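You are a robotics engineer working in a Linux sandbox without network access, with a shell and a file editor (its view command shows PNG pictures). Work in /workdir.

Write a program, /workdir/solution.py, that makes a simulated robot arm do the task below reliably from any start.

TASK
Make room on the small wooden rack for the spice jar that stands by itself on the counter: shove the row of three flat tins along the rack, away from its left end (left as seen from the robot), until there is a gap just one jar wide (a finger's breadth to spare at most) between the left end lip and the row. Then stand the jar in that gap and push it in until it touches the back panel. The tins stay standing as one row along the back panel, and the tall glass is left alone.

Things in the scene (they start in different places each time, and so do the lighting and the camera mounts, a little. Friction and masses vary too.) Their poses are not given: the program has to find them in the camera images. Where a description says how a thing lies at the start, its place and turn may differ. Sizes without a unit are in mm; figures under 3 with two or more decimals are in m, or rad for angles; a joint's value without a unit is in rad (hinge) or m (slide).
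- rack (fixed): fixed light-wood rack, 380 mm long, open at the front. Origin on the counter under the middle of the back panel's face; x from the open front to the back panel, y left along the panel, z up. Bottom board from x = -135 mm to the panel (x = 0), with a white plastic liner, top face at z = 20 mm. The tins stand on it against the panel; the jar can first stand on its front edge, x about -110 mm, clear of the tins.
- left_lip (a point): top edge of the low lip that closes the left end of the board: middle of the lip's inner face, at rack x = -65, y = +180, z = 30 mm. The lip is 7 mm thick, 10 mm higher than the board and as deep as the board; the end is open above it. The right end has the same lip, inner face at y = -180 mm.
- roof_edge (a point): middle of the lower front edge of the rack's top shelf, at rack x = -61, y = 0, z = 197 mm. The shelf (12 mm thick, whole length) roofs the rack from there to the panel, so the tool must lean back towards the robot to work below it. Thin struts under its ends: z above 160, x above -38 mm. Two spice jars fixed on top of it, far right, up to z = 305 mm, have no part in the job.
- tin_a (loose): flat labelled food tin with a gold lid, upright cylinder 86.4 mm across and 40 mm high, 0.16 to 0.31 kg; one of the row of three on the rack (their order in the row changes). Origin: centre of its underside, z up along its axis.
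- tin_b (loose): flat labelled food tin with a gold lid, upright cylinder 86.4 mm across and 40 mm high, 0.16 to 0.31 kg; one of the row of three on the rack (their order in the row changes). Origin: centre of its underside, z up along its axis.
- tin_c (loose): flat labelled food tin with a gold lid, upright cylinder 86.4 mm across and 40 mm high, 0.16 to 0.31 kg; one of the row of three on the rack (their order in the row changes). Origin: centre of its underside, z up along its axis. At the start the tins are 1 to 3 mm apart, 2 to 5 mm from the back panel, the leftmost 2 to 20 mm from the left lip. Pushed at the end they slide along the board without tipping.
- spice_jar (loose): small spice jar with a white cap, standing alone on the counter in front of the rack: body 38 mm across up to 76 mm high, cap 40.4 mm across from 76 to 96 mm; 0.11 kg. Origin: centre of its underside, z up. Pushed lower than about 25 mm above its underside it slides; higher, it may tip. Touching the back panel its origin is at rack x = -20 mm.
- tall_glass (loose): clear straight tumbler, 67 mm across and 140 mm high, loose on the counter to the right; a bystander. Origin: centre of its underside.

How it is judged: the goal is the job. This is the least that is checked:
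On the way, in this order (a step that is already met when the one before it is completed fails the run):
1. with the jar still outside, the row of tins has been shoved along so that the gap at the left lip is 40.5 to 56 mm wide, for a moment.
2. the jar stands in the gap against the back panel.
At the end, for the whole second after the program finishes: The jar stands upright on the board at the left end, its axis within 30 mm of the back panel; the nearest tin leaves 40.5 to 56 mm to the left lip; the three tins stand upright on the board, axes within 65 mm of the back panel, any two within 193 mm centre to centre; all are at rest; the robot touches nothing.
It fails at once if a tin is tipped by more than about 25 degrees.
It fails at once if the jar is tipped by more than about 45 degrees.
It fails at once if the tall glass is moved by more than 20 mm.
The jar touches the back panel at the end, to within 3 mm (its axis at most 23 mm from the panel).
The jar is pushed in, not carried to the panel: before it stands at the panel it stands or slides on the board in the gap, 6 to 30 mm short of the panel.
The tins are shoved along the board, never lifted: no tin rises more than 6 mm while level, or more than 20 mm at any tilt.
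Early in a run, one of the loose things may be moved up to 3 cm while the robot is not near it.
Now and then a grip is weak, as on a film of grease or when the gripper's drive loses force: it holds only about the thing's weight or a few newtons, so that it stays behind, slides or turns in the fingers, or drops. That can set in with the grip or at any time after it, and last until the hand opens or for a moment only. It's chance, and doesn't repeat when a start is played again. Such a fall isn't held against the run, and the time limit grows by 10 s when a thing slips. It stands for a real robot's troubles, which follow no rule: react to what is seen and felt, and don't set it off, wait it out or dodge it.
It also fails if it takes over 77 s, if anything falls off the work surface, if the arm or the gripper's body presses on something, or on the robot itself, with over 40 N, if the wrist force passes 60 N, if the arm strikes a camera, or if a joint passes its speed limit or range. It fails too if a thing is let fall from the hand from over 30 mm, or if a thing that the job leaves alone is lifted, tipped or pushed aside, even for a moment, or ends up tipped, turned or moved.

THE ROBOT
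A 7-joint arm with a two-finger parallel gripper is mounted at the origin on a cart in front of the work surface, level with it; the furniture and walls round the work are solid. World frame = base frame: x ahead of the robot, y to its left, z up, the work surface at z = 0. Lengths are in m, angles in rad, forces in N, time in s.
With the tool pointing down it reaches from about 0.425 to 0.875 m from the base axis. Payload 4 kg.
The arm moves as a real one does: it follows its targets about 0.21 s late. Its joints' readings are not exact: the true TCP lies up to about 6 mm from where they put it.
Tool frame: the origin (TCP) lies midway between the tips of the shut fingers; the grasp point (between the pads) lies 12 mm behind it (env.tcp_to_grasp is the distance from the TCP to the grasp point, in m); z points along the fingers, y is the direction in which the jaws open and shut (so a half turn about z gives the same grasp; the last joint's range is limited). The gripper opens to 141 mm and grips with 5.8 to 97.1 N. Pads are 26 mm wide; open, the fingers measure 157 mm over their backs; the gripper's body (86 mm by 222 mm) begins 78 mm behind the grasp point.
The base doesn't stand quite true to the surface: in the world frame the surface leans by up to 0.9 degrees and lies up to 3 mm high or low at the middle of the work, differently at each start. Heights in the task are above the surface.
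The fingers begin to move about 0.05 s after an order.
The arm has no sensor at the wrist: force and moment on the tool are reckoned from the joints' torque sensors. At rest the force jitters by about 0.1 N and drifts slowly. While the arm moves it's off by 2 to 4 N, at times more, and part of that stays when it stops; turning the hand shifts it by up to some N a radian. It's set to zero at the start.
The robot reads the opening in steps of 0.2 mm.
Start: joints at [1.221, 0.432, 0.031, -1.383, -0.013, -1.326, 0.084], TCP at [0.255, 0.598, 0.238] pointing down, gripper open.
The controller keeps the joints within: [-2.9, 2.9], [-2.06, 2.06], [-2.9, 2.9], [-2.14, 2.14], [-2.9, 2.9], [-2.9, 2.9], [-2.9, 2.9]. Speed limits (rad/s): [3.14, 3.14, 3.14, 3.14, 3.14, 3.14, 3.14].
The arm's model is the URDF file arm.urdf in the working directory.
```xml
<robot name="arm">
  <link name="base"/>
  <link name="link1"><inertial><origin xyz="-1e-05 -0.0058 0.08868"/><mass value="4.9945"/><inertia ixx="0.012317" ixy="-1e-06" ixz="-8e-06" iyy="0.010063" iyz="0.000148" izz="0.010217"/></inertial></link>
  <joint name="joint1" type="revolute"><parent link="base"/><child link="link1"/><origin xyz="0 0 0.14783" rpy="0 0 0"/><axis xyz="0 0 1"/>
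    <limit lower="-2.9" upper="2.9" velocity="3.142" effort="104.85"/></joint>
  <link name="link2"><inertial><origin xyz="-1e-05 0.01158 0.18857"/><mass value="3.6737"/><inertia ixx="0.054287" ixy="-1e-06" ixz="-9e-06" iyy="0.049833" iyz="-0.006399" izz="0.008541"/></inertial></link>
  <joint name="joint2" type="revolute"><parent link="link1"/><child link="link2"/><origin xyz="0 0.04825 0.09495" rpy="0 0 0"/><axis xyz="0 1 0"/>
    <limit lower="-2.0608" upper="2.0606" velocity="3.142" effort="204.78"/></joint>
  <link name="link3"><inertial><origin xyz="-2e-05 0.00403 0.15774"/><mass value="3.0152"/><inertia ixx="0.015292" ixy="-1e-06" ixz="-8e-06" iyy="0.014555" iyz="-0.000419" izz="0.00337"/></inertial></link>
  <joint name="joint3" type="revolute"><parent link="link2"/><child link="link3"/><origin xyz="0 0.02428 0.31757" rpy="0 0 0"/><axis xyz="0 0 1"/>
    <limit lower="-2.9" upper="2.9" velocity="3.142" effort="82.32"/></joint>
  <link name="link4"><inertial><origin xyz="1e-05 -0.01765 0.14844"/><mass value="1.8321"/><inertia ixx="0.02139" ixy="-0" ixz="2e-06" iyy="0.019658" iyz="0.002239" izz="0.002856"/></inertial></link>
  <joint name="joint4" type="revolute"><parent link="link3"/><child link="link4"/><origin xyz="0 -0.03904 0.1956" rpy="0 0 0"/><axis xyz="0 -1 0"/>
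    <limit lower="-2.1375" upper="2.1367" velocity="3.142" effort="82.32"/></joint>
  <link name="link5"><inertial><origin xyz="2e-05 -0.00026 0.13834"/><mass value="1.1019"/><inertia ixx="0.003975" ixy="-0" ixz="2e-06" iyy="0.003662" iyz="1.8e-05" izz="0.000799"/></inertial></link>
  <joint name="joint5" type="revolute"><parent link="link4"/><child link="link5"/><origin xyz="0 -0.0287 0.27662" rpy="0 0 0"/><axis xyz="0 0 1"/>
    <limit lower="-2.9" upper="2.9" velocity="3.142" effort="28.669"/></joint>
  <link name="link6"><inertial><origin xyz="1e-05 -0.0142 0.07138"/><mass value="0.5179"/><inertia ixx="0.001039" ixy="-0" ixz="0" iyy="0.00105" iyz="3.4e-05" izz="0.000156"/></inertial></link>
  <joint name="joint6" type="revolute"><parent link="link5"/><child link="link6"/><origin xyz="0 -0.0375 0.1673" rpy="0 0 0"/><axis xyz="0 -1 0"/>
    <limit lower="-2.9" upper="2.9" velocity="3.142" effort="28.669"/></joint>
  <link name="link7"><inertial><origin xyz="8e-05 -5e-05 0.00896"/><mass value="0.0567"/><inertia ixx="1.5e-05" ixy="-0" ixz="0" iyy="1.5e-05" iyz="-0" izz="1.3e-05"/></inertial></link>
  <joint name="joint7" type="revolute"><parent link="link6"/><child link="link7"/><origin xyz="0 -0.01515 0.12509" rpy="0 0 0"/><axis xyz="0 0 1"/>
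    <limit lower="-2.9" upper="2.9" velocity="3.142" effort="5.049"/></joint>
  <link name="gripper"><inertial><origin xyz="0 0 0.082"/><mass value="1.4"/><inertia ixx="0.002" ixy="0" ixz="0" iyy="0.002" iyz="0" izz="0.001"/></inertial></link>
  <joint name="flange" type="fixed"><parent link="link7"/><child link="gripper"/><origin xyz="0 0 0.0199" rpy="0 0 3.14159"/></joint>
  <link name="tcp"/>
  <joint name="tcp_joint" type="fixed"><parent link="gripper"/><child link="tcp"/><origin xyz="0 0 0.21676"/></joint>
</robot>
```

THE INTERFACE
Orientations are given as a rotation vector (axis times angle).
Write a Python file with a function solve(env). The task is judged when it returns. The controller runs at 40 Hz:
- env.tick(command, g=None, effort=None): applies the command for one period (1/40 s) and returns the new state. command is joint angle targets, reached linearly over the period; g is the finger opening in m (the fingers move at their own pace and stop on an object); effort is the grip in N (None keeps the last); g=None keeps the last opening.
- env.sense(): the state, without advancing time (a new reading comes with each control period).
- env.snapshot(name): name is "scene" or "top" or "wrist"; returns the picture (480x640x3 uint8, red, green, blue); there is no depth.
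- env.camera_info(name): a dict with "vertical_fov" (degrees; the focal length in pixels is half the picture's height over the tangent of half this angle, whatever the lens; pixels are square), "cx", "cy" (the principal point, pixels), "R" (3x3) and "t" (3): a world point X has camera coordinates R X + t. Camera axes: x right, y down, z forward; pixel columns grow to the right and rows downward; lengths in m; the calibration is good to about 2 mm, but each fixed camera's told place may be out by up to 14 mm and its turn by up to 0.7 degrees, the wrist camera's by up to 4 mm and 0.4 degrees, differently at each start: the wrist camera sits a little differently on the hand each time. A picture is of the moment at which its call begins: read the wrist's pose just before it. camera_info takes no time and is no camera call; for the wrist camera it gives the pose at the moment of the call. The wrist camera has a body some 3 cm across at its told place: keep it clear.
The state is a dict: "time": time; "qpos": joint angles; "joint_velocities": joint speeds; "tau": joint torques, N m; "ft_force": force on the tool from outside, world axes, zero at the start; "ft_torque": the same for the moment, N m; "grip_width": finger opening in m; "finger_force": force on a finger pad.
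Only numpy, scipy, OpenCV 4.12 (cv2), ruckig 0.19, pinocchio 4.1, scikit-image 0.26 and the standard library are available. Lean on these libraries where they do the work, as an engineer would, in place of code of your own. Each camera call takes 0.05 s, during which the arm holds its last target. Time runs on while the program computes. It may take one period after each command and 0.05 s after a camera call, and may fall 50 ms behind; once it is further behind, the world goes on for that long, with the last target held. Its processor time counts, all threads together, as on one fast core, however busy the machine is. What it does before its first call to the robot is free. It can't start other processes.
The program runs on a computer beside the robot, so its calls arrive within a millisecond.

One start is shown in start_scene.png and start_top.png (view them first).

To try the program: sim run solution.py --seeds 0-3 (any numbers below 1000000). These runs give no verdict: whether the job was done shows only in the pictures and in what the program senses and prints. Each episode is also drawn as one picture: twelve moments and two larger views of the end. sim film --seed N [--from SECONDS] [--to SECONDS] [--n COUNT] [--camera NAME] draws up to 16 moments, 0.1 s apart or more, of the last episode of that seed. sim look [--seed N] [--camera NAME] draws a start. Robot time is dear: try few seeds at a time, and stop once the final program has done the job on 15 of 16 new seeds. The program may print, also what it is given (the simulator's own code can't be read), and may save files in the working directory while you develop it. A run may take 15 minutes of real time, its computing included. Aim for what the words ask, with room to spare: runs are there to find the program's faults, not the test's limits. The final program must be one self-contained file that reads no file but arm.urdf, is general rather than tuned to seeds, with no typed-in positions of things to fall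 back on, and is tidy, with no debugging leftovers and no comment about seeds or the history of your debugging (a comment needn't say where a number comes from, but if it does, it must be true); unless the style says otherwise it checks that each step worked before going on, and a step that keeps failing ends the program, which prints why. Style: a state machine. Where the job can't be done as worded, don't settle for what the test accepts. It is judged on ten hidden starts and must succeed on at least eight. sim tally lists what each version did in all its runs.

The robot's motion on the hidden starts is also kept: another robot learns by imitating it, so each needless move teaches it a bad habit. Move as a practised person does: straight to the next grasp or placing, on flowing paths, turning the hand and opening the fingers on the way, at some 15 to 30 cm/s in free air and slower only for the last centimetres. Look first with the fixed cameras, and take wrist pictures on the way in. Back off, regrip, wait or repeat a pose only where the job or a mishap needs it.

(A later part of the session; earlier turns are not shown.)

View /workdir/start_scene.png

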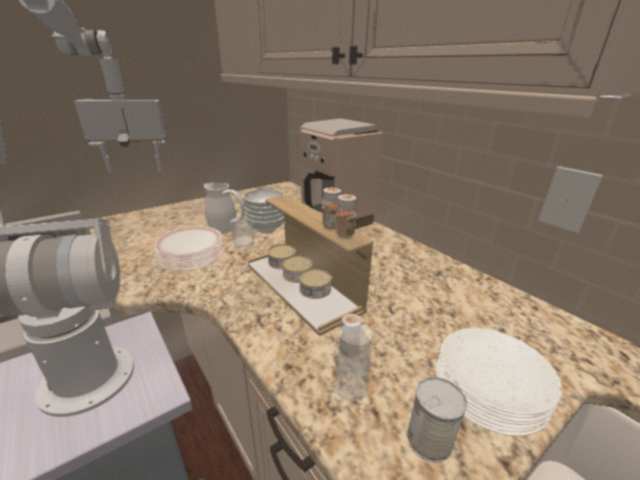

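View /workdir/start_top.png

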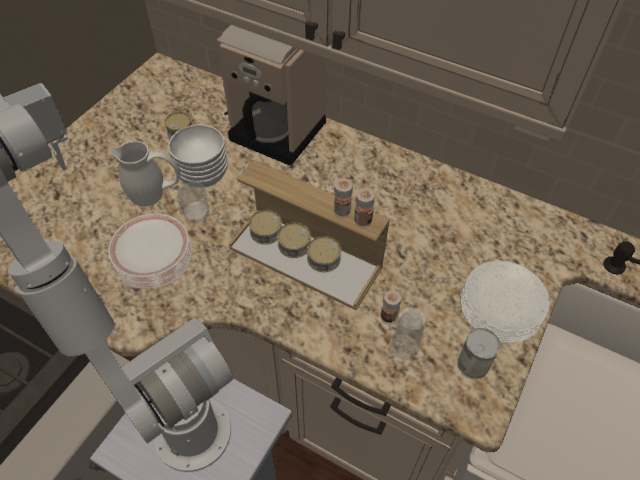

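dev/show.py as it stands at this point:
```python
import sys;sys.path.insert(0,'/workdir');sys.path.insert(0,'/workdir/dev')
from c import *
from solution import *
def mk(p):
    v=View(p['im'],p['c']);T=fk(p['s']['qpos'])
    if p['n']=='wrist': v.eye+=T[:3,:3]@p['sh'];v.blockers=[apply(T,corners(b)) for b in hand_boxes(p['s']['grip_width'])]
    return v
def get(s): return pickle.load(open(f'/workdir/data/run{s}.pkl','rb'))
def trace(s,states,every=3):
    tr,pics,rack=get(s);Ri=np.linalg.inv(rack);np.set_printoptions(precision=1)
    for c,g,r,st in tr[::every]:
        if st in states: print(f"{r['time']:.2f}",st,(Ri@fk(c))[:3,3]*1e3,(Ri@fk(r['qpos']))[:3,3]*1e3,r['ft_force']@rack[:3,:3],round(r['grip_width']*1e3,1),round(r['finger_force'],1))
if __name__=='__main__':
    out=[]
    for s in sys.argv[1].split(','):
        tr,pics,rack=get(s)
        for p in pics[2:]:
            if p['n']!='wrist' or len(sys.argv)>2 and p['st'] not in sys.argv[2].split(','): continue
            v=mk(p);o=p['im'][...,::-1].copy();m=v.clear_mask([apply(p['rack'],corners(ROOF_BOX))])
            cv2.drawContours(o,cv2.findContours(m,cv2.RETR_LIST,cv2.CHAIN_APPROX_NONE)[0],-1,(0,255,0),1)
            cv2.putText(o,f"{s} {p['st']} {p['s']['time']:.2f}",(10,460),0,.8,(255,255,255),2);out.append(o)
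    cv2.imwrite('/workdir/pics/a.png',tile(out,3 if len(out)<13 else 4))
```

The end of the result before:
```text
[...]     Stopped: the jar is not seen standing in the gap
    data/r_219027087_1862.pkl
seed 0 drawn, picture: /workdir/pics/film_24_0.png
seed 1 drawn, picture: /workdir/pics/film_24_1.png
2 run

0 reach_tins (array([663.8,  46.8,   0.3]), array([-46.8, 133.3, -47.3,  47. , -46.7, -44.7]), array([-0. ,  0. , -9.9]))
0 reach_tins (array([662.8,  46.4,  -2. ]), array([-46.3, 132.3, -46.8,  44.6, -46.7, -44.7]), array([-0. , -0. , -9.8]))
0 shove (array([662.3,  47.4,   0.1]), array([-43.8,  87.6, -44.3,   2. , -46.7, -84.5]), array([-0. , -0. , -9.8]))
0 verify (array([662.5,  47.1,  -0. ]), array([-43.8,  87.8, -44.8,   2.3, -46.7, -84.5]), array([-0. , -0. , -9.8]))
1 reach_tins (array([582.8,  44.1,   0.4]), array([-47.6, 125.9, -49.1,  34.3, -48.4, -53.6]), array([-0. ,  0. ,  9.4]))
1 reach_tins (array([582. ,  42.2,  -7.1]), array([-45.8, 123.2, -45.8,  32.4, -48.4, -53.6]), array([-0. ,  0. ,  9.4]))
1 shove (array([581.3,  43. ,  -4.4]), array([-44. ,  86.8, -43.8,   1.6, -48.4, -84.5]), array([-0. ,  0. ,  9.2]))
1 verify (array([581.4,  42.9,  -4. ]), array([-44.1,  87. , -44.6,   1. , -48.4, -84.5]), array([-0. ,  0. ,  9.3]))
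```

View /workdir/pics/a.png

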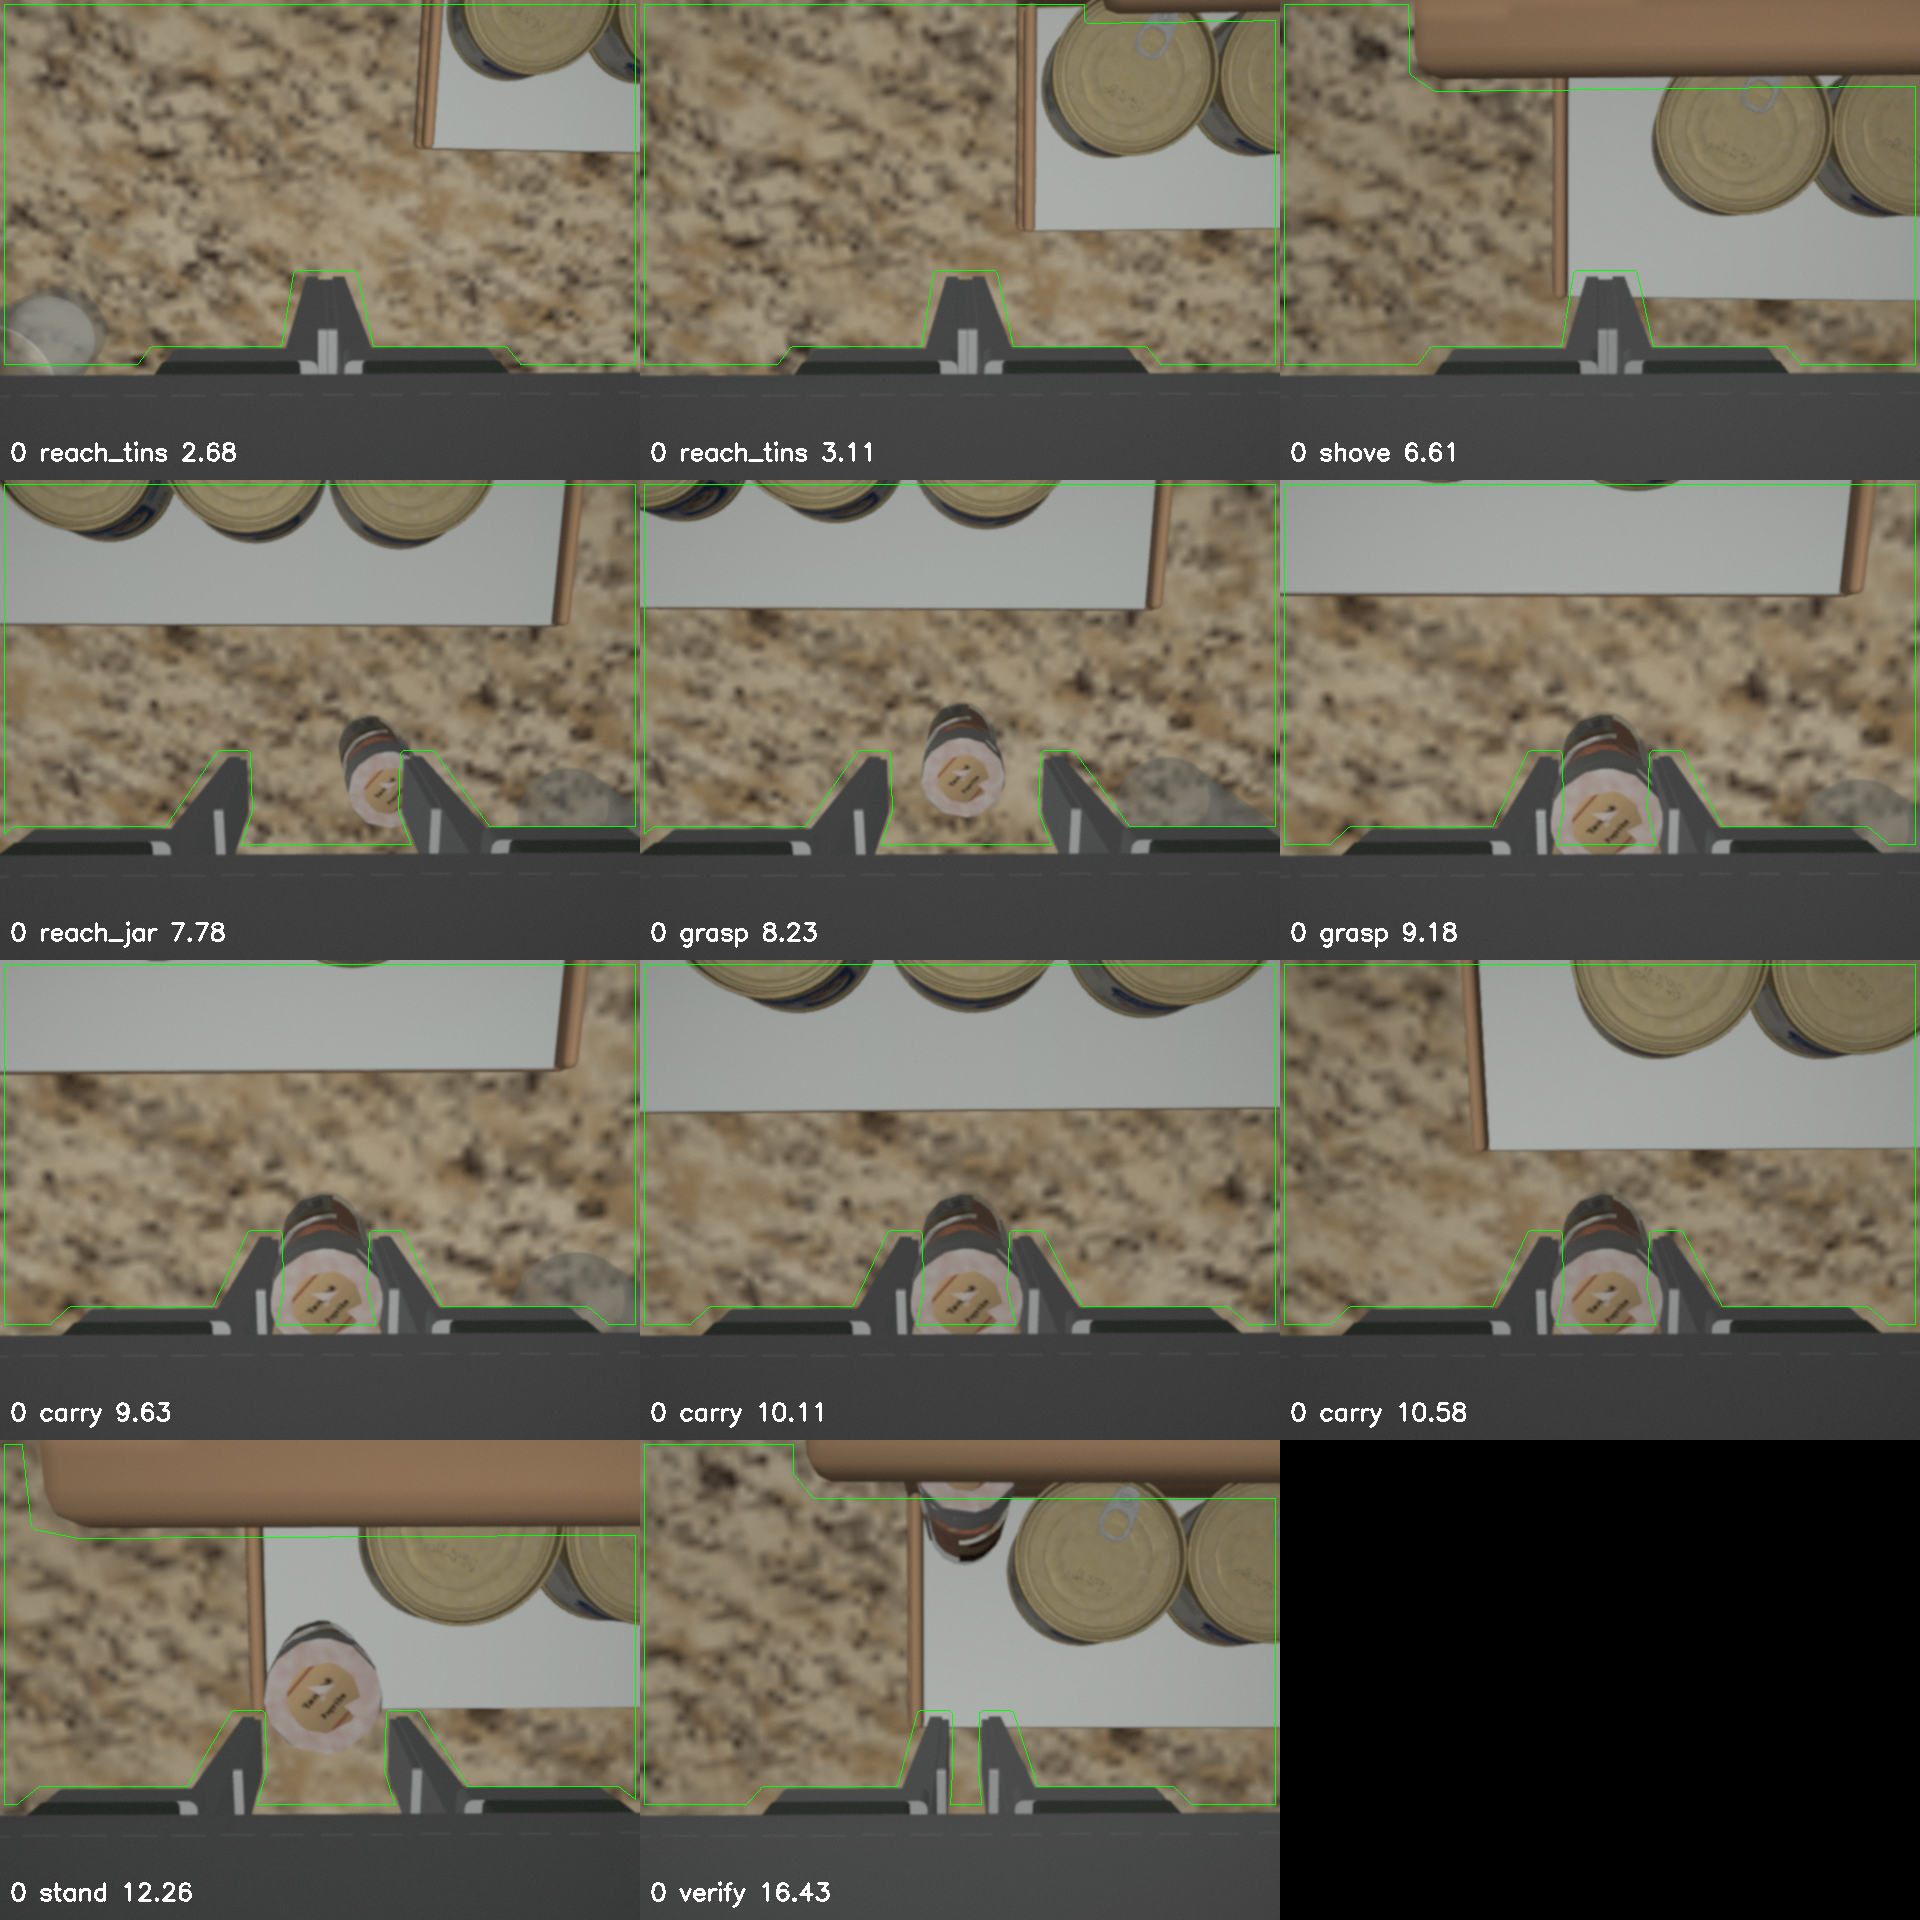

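```bash
cd /workdir/dev; python3 -c "
from show import *
trace(1,['carry','stand','push'],3)
tr,pics,_=get(1);p=pics[-1];q=get(0)[1][-1]
cv2.imwrite('../pics/a.png',np.hstack([cv2.resize(x['im'][:170,240:420,::-1],None,fx=4,fy=4,interpolation=cv2.INTER_CUBIC) for x in (p,q)]))"
```

View /workdir/pics/a.png

View /workdir/pics/film_24_1.png

```text
9.35 carry [-163.3  -64.8   57.6] [-164.5  -67.3   58.1] [-5.6  0.2  3.8] 39.6 30.0
9.43 carry [-163.3  -64.9   58.2] [-164.1  -67.    58.1] [-5.7  0.   4.3] 39.4 30.0
9.50 carry [-163.6  -65.3   60.8] [-163.7  -66.7   58.1] [-5.5 -0.2  4.4] 39.4 30.0
9.57 carry [-164.4  -65.5   65.9] [-163.4  -66.4   58.1] [-5.3  0.1  4.5] 39.4 30.0
9.65 carry [-166.   -61.9   71.4] [-163.6  -66.4   58.3] [-4.2  0.5 -1.6] 39.4 30.0
9.72 carry [-167.4  -51.2   75. ] [-164.6  -65.5   61.2] [-4.9  0.3 -1.1] 39.4 30.0
9.85 carry [-168.1  -33.9   77.1] [-165.9  -57.6   68.9] [-5.5  0.3 -0.5] 39.4 30.0
9.93 carry [-168.2  -14.1   78.9] [-166.9  -49.6   72.3] [-5.8 -0.8 -1. ] 39.4 30.0
10.00 carry [-168.2    5.8   80.6] [-167.7  -37.7   74.8] [-5.2 -0.9 -2. ] 39.4 30.0
10.07 carry [-168.2   25.8   82.4] [-167.6  -22.1   77. ] [-4.3 -0.8 -1.2] 39.4 30.0
10.15 carry [-168.1   45.7   84.2] [-167.4   -4.3   79. ] [-3.9 -0.4 -0.5] 39.4 30.0
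10.22 carry [-168.1   65.7   86. ] [-167.3   14.6   80.9] [-4.  -0.5 -2. ] 39.4 30.0
10.35 carry [-168.1   85.7   87.7] [-166.7   47.7   83.8] [-4.4 -0.3 -0.9] 39.4 30.0
10.43 carry [-168.1  105.6   89.5] [-167.1   65.7   85. ] [-4.6  0.5 -1.2] 39.4 30.0
10.50 carry [-167.7  125.    91.2] [-167.8   79.9   86.5] [-3.2  0.9 -0.8] 39.4 30.0
10.57 carry [-165.2  140.6   92.3] [-168.2   95.1   88.2] [-5.8 -1.4 -1.4] 39.6 30.0
10.65 carry [-158.6  149.4   92.5] [-166.5  114.    89.7] [-4.5  0.  -1.7] 39.4 30.0
10.78 carry [-148.6  152.    91.7] [-163.4  141.3   90.5] [-3.9  0.4 -2.8] 39.4 30.0
10.85 carry [-137.   152.2   90.6] [-160.3  148.1   91.5] [-5.   1.8 -0.9] 39.4 30.0
10.93 stand [-125.5  152.2   89.5] [-152.8  151.2   91.9] [-4.5  0.2 -1.7] 39.4 30.0
11.00 stand [-115.4  152.2   88. ] [-143.   153.4   91.4] [-4.   1.1 -1.5] 39.4 30.0
11.07 stand [-108.9  152.1   85.9] [-132.5  153.7   90.4] [-3.6  1.  -1.3] 39.4 30.0
11.15 stand [-106.4  152.1   83.2] [-122.9  153.7   89. ] [-3.5  0.5 -2. ] 39.4 30.0
11.22 stand [-106.1  152.1   80.5] [-114.7  152.7   86.8] [-4.2  0.2 -1.5] 39.4 30.0
11.30 stand [-106.1  152.1   78.4] [-110.1  152.2   84.4] [-4.  -0.3 -1.8] 39.4 30.0
11.38 stand [-106.1  152.1   76.8] [-108.3  152.1   81.8] [-3.8 -0.  -1.7] 39.4 30.0
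11.45 stand [-106.1  152.1   75.4] [-107.3  152.1   79.5] [-4.  -0.4 -1.5] 39.4 30.0
11.53 stand [-106.1  152.1   73.9] [-107.   152.4   77.8] [-3.1  0.3  8.1] 39.6 30.0
11.60 stand [-107.   152.4   77.8] [-107.2  152.6   77.6] [-4.3 -0.2  3.3] 40.5 0.6
11.68 stand [-107.   152.4   77.8] [-107.4  153.2   77.3] [-4.  -0.4 -0.1] 48.2 0.0
11.75 stand [-107.   152.4   77.8] [-107.2  152.8   77.2] [-4.2 -0.4 -0.9] 52.8 0.0
11.82 stand [-107.6  152.4   77.8] [-106.9  152.7   77.2] [-4.2 -0.4 -0.9] 53.7 0.0
11.90 stand [-110.5  152.4   77.7] [-106.8  152.1   77.3] [-4.2 -0.6 -0.3] 53.9 0.0
11.97 stand [-116.6  152.4   77.6] [-106.5  151.1   77.2] [-3.6 -0.3 -0.4] 53.9 0.0
12.05 stand [-125.   152.4   77.5] [-108.2  149.8   77.3] [-2.8 -0.7 -0.3] 53.9 0.0
12.12 stand [-133.9  152.4   77.4] [-113.7  149.4   77.5] [-3.4 -0.4 -0.3] 53.9 0.0
12.20 stand [-142.3  152.4   77.3] [-120.7  148.9   77.7] [-3.7 -0.1 -0.3] 53.9 0.0
12.28 stand [-148.4  152.4   77.2] [-128.8  148.9   77.8] [-4.2 -0.   0.1] 53.9 0.0
12.40 push [-151.3  152.4   77.2] [-141.7  150.4   77.7] [-5.4 -0.4  0.2] 53.9 0.0
12.47 push [-151.8  152.5   76.6] [-146.   151.8   77.6] [-5.4  0.1  0.7] 51.0 0.0
12.55 push [-151.6  152.5   73.8] [-148.5  153.    77.4] [-4.9  1.2  1.1] 42.0 0.0
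12.62 push [-151.1  152.5   68. ] [-150.3  151.9   76.7] [-5.3  0.4  1.6] 31.6 0.0
12.70 push [-150.3  152.6   60.1] [-150.6  152.4   74.6] [-5.3  1.5  1.1] 21.2 0.0
12.78 push [-149.5  152.6   51.6] [-149.9  152.7   71.2] [-5.5  0.7  1.8] 15.5 0.0
12.85 push [-148.8  152.7   43.3] [-149.5  153.7   65. ] [-5.   1.2  0.9] 14.4 0.0
12.93 push [-148.1  152.8   36.6] [-149.   154.    57.8] [-4.8  0.6  0.4] 14.0 0.0
13.00 push [-147.8  152.8   32.8] [-148.4  154.3   50.3] [-4.8 -0.1  0.2] 14.0 0.0
13.07 push [-147.6  152.8   31.7] [-148.1  154.3   43.8] [-5.   0.5 -0.2] 14.0 0.0
13.15 push [-146.9  152.8   31.6] [-147.7  154.1   39. ] [-5.2  0.2 -0.1] 14.0 0.0
13.22 push [-144.7  152.9   31.6] [-147.4  153.8   35.9] [-5.4  0.3  0. ] 14.0 0.0
13.30 push [-140.6  153.    31.6] [-146.5  153.5   34.1] [-5.3  0.6  0.2] 14.0 0.0
13.38 push [-135.5  153.1   31.6] [-144.7  153.3   33.1] [-5.2  0.4  0.3] 14.0 0.0
13.45 push [-130.3  153.2   31.6] [-141.8  153.1   32.4] [-5.2  0.5  0.6] 14.0 0.0
13.53 push [-125.1  153.4   31.6] [-138.4  153.    31.9] [-4.8  0.7  0.3] 14.0 0.0
13.60 push [-119.9  153.5   31.6] [-134.7  153.1   31.4] [-5.7  0.5  0.5] 14.0 0.2
13.68 push [-114.7  153.6   31.6] [-130.5  153.2   30.9] [-5.6  0.5  0.1] 14.0 0.2
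13.75 push [-109.5  153.8   31.6] [-125.1  153.3   30.8] [-5.2  1.  -0.9] 14.0 0.1
13.82 push [-104.3  153.9   31.6] [-119.5  153.6   31. ] [-4.7  1.  -1.7] 14.0 0.1
13.90 push [-99.1 154.   31.6] [-113.9  153.7   31.1] [-5.6  1.3 -1.8] 14.0 0.1
13.97 push [-93.9 154.1  31.6] [-108.4  153.9   31.2] [-5.6  1.3 -1.5] 14.0 0.1
14.05 push [-88.7 154.3  31.6] [-103.   154.    31.3] [-5.6  0.8 -1.1] 14.0 0.1
14.12 push [-83.5 154.4  31.6] [-97.6 154.2  31.4] [-5.8  1.1 -1.2] 14.0 0.1
14.20 push [-78.3 154.5  31.6] [-92.4 154.3  31.4] [-5.2  1.1 -1.1] 14.0 0.1
14.28 push [-73.1 154.7  31.6] [-87.1 154.5  31.4] [-5.9  1.1 -1. ] 14.0 0.1
14.35 push [-67.9 154.8  31.6] [-81.9 154.6  31.5] [-6.2  0.7 -1.2] 14.0 0.1
14.43 push [-62.9 154.9  31.6] [-76.6 154.8  31.5] [-6.3  0.9 -1.8] 14.0 0.1
14.50 push [-58.6 155.   31.6] [-71.4 154.9  31.5] [-6.7  1.1 -2.1] 14.0 0.1
14.57 push [-55.7 155.1  31.6] [-66.5 155.   31.5] [-6.2  1.2 -1.9] 14.0 0.1
14.65 push [-54.1 155.1  31.6] [-62.2 155.1  31.5] [-6.   1.3 -1.7] 14.0 0.1
14.72 push [-53.  155.1  31.6] [-58.8 155.1  31.5] [-5.8  1.1 -1.5] 14.0 0.1
14.80 push [-52.  155.1  31.6] [-56.5 155.   31.5] [-5.8  1.  -1.6] 14.0 0.1
14.88 push [-50.9 155.1  31.6] [-55.3 154.6  31.4] [-5.9  1.4 -1.5] 14.0 0.1
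14.95 push [-49.9 155.1  31.6] [-53.7 154.5  31.4] [-6.3  1.3 -1.5] 14.0 0.1
15.03 push [-48.8 155.1  31.6] [-52.1 154.5  31.5] [-6.2  0.8 -1.6] 14.0 0.1
15.10 push [-47.8 155.1  31.6] [-50.7 154.3  31.6] [-6.5  0.6 -1.4] 14.0 0.1
15.18 push [-46.7 155.1  31.6] [-49.4 154.3  31.7] [-6.4  0.5 -1.4] 14.0 0.1
15.25 push [-45.7 155.1  31.6] [-49.  154.4  31.4] [-9.3  0.4  0.6] 14.0 1.5
15.32 push [-48.9 154.4  31.3] [-48.8 154.4  31.2] [-13.    0.9   4.2] 14.0 3.2
15.40 push [-49.4 154.4  31.5] [-48.7 154.3  31.1] [-13.5   1.6   5.2] 14.0 3.6
15.47 push [-51.8 154.5  32.2] [-48.7 154.3  31.1] [-13.2   1.1   4.9] 14.0 3.5
15.55 push [-57.1 154.8  34.1] [-48.9 154.3  31. ] [-9.4  1.1  2.2] 14.0 1.8
15.62 push [-65.1 155.   38.5] [-50.1 154.2  31.1] [-6.3  0.7 -2.7] 14.0 0.0
15.70 push [-74.8 155.1  45.7] [-52.9 154.   33.3] [-5.6  0.4 -1.9] 14.0 0.0
15.78 push [-85.2 155.1  54.8] [-59.4 153.8  36.9] [-5.8  1.  -2.7] 14.0 0.0
15.85 push [-95.9 155.1  64.4] [-67.5 153.7  42.6] [-6.3  0.9 -2.3] 14.0 0.0
15.93 push [-106.6  155.1   74. ] [-76.7 153.7  50.1] [-6.3  1.4 -1.9] 14.0 0.0
16.00 push [-117.1  155.2   83.5] [-86.5 154.   58.6] [-6.4  0.  -1.1] 14.0 0.0
16.07 push [-126.4  155.2   91.9] [-96.6 154.5  67.8] [-6.4 -0.3 -0.8] 14.0 0.0
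16.15 push [-132.4  155.2   97.2] [-106.5  155.4   76.9] [-6.1 -0.5 -1. ] 14.0 0.0
16.23 push [-134.7  155.2   99.3] [-115.2  156.5   85.2] [-5.9  1.6 -0.2] 14.0 0.0
16.30 push [-135.   155.2   99.6] [-122.   155.9   91.5] [-6.1  0.8 -0. ] 14.0 0.0
16.38 push [-135.   155.2   99.6] [-126.4  155.8   95.5] [-5.8  0.2 -0.2] 14.0 0.0
16.45 push [-135.   155.2   99.6] [-129.6  155.4   97.6] [-5.6  0.3 -0.3] 14.0 0.0
16.52 push [-135.   155.2   99.6] [-131.8  155.1   98.6] [-5.7  0.5 -0.6] 14.0 0.0
```

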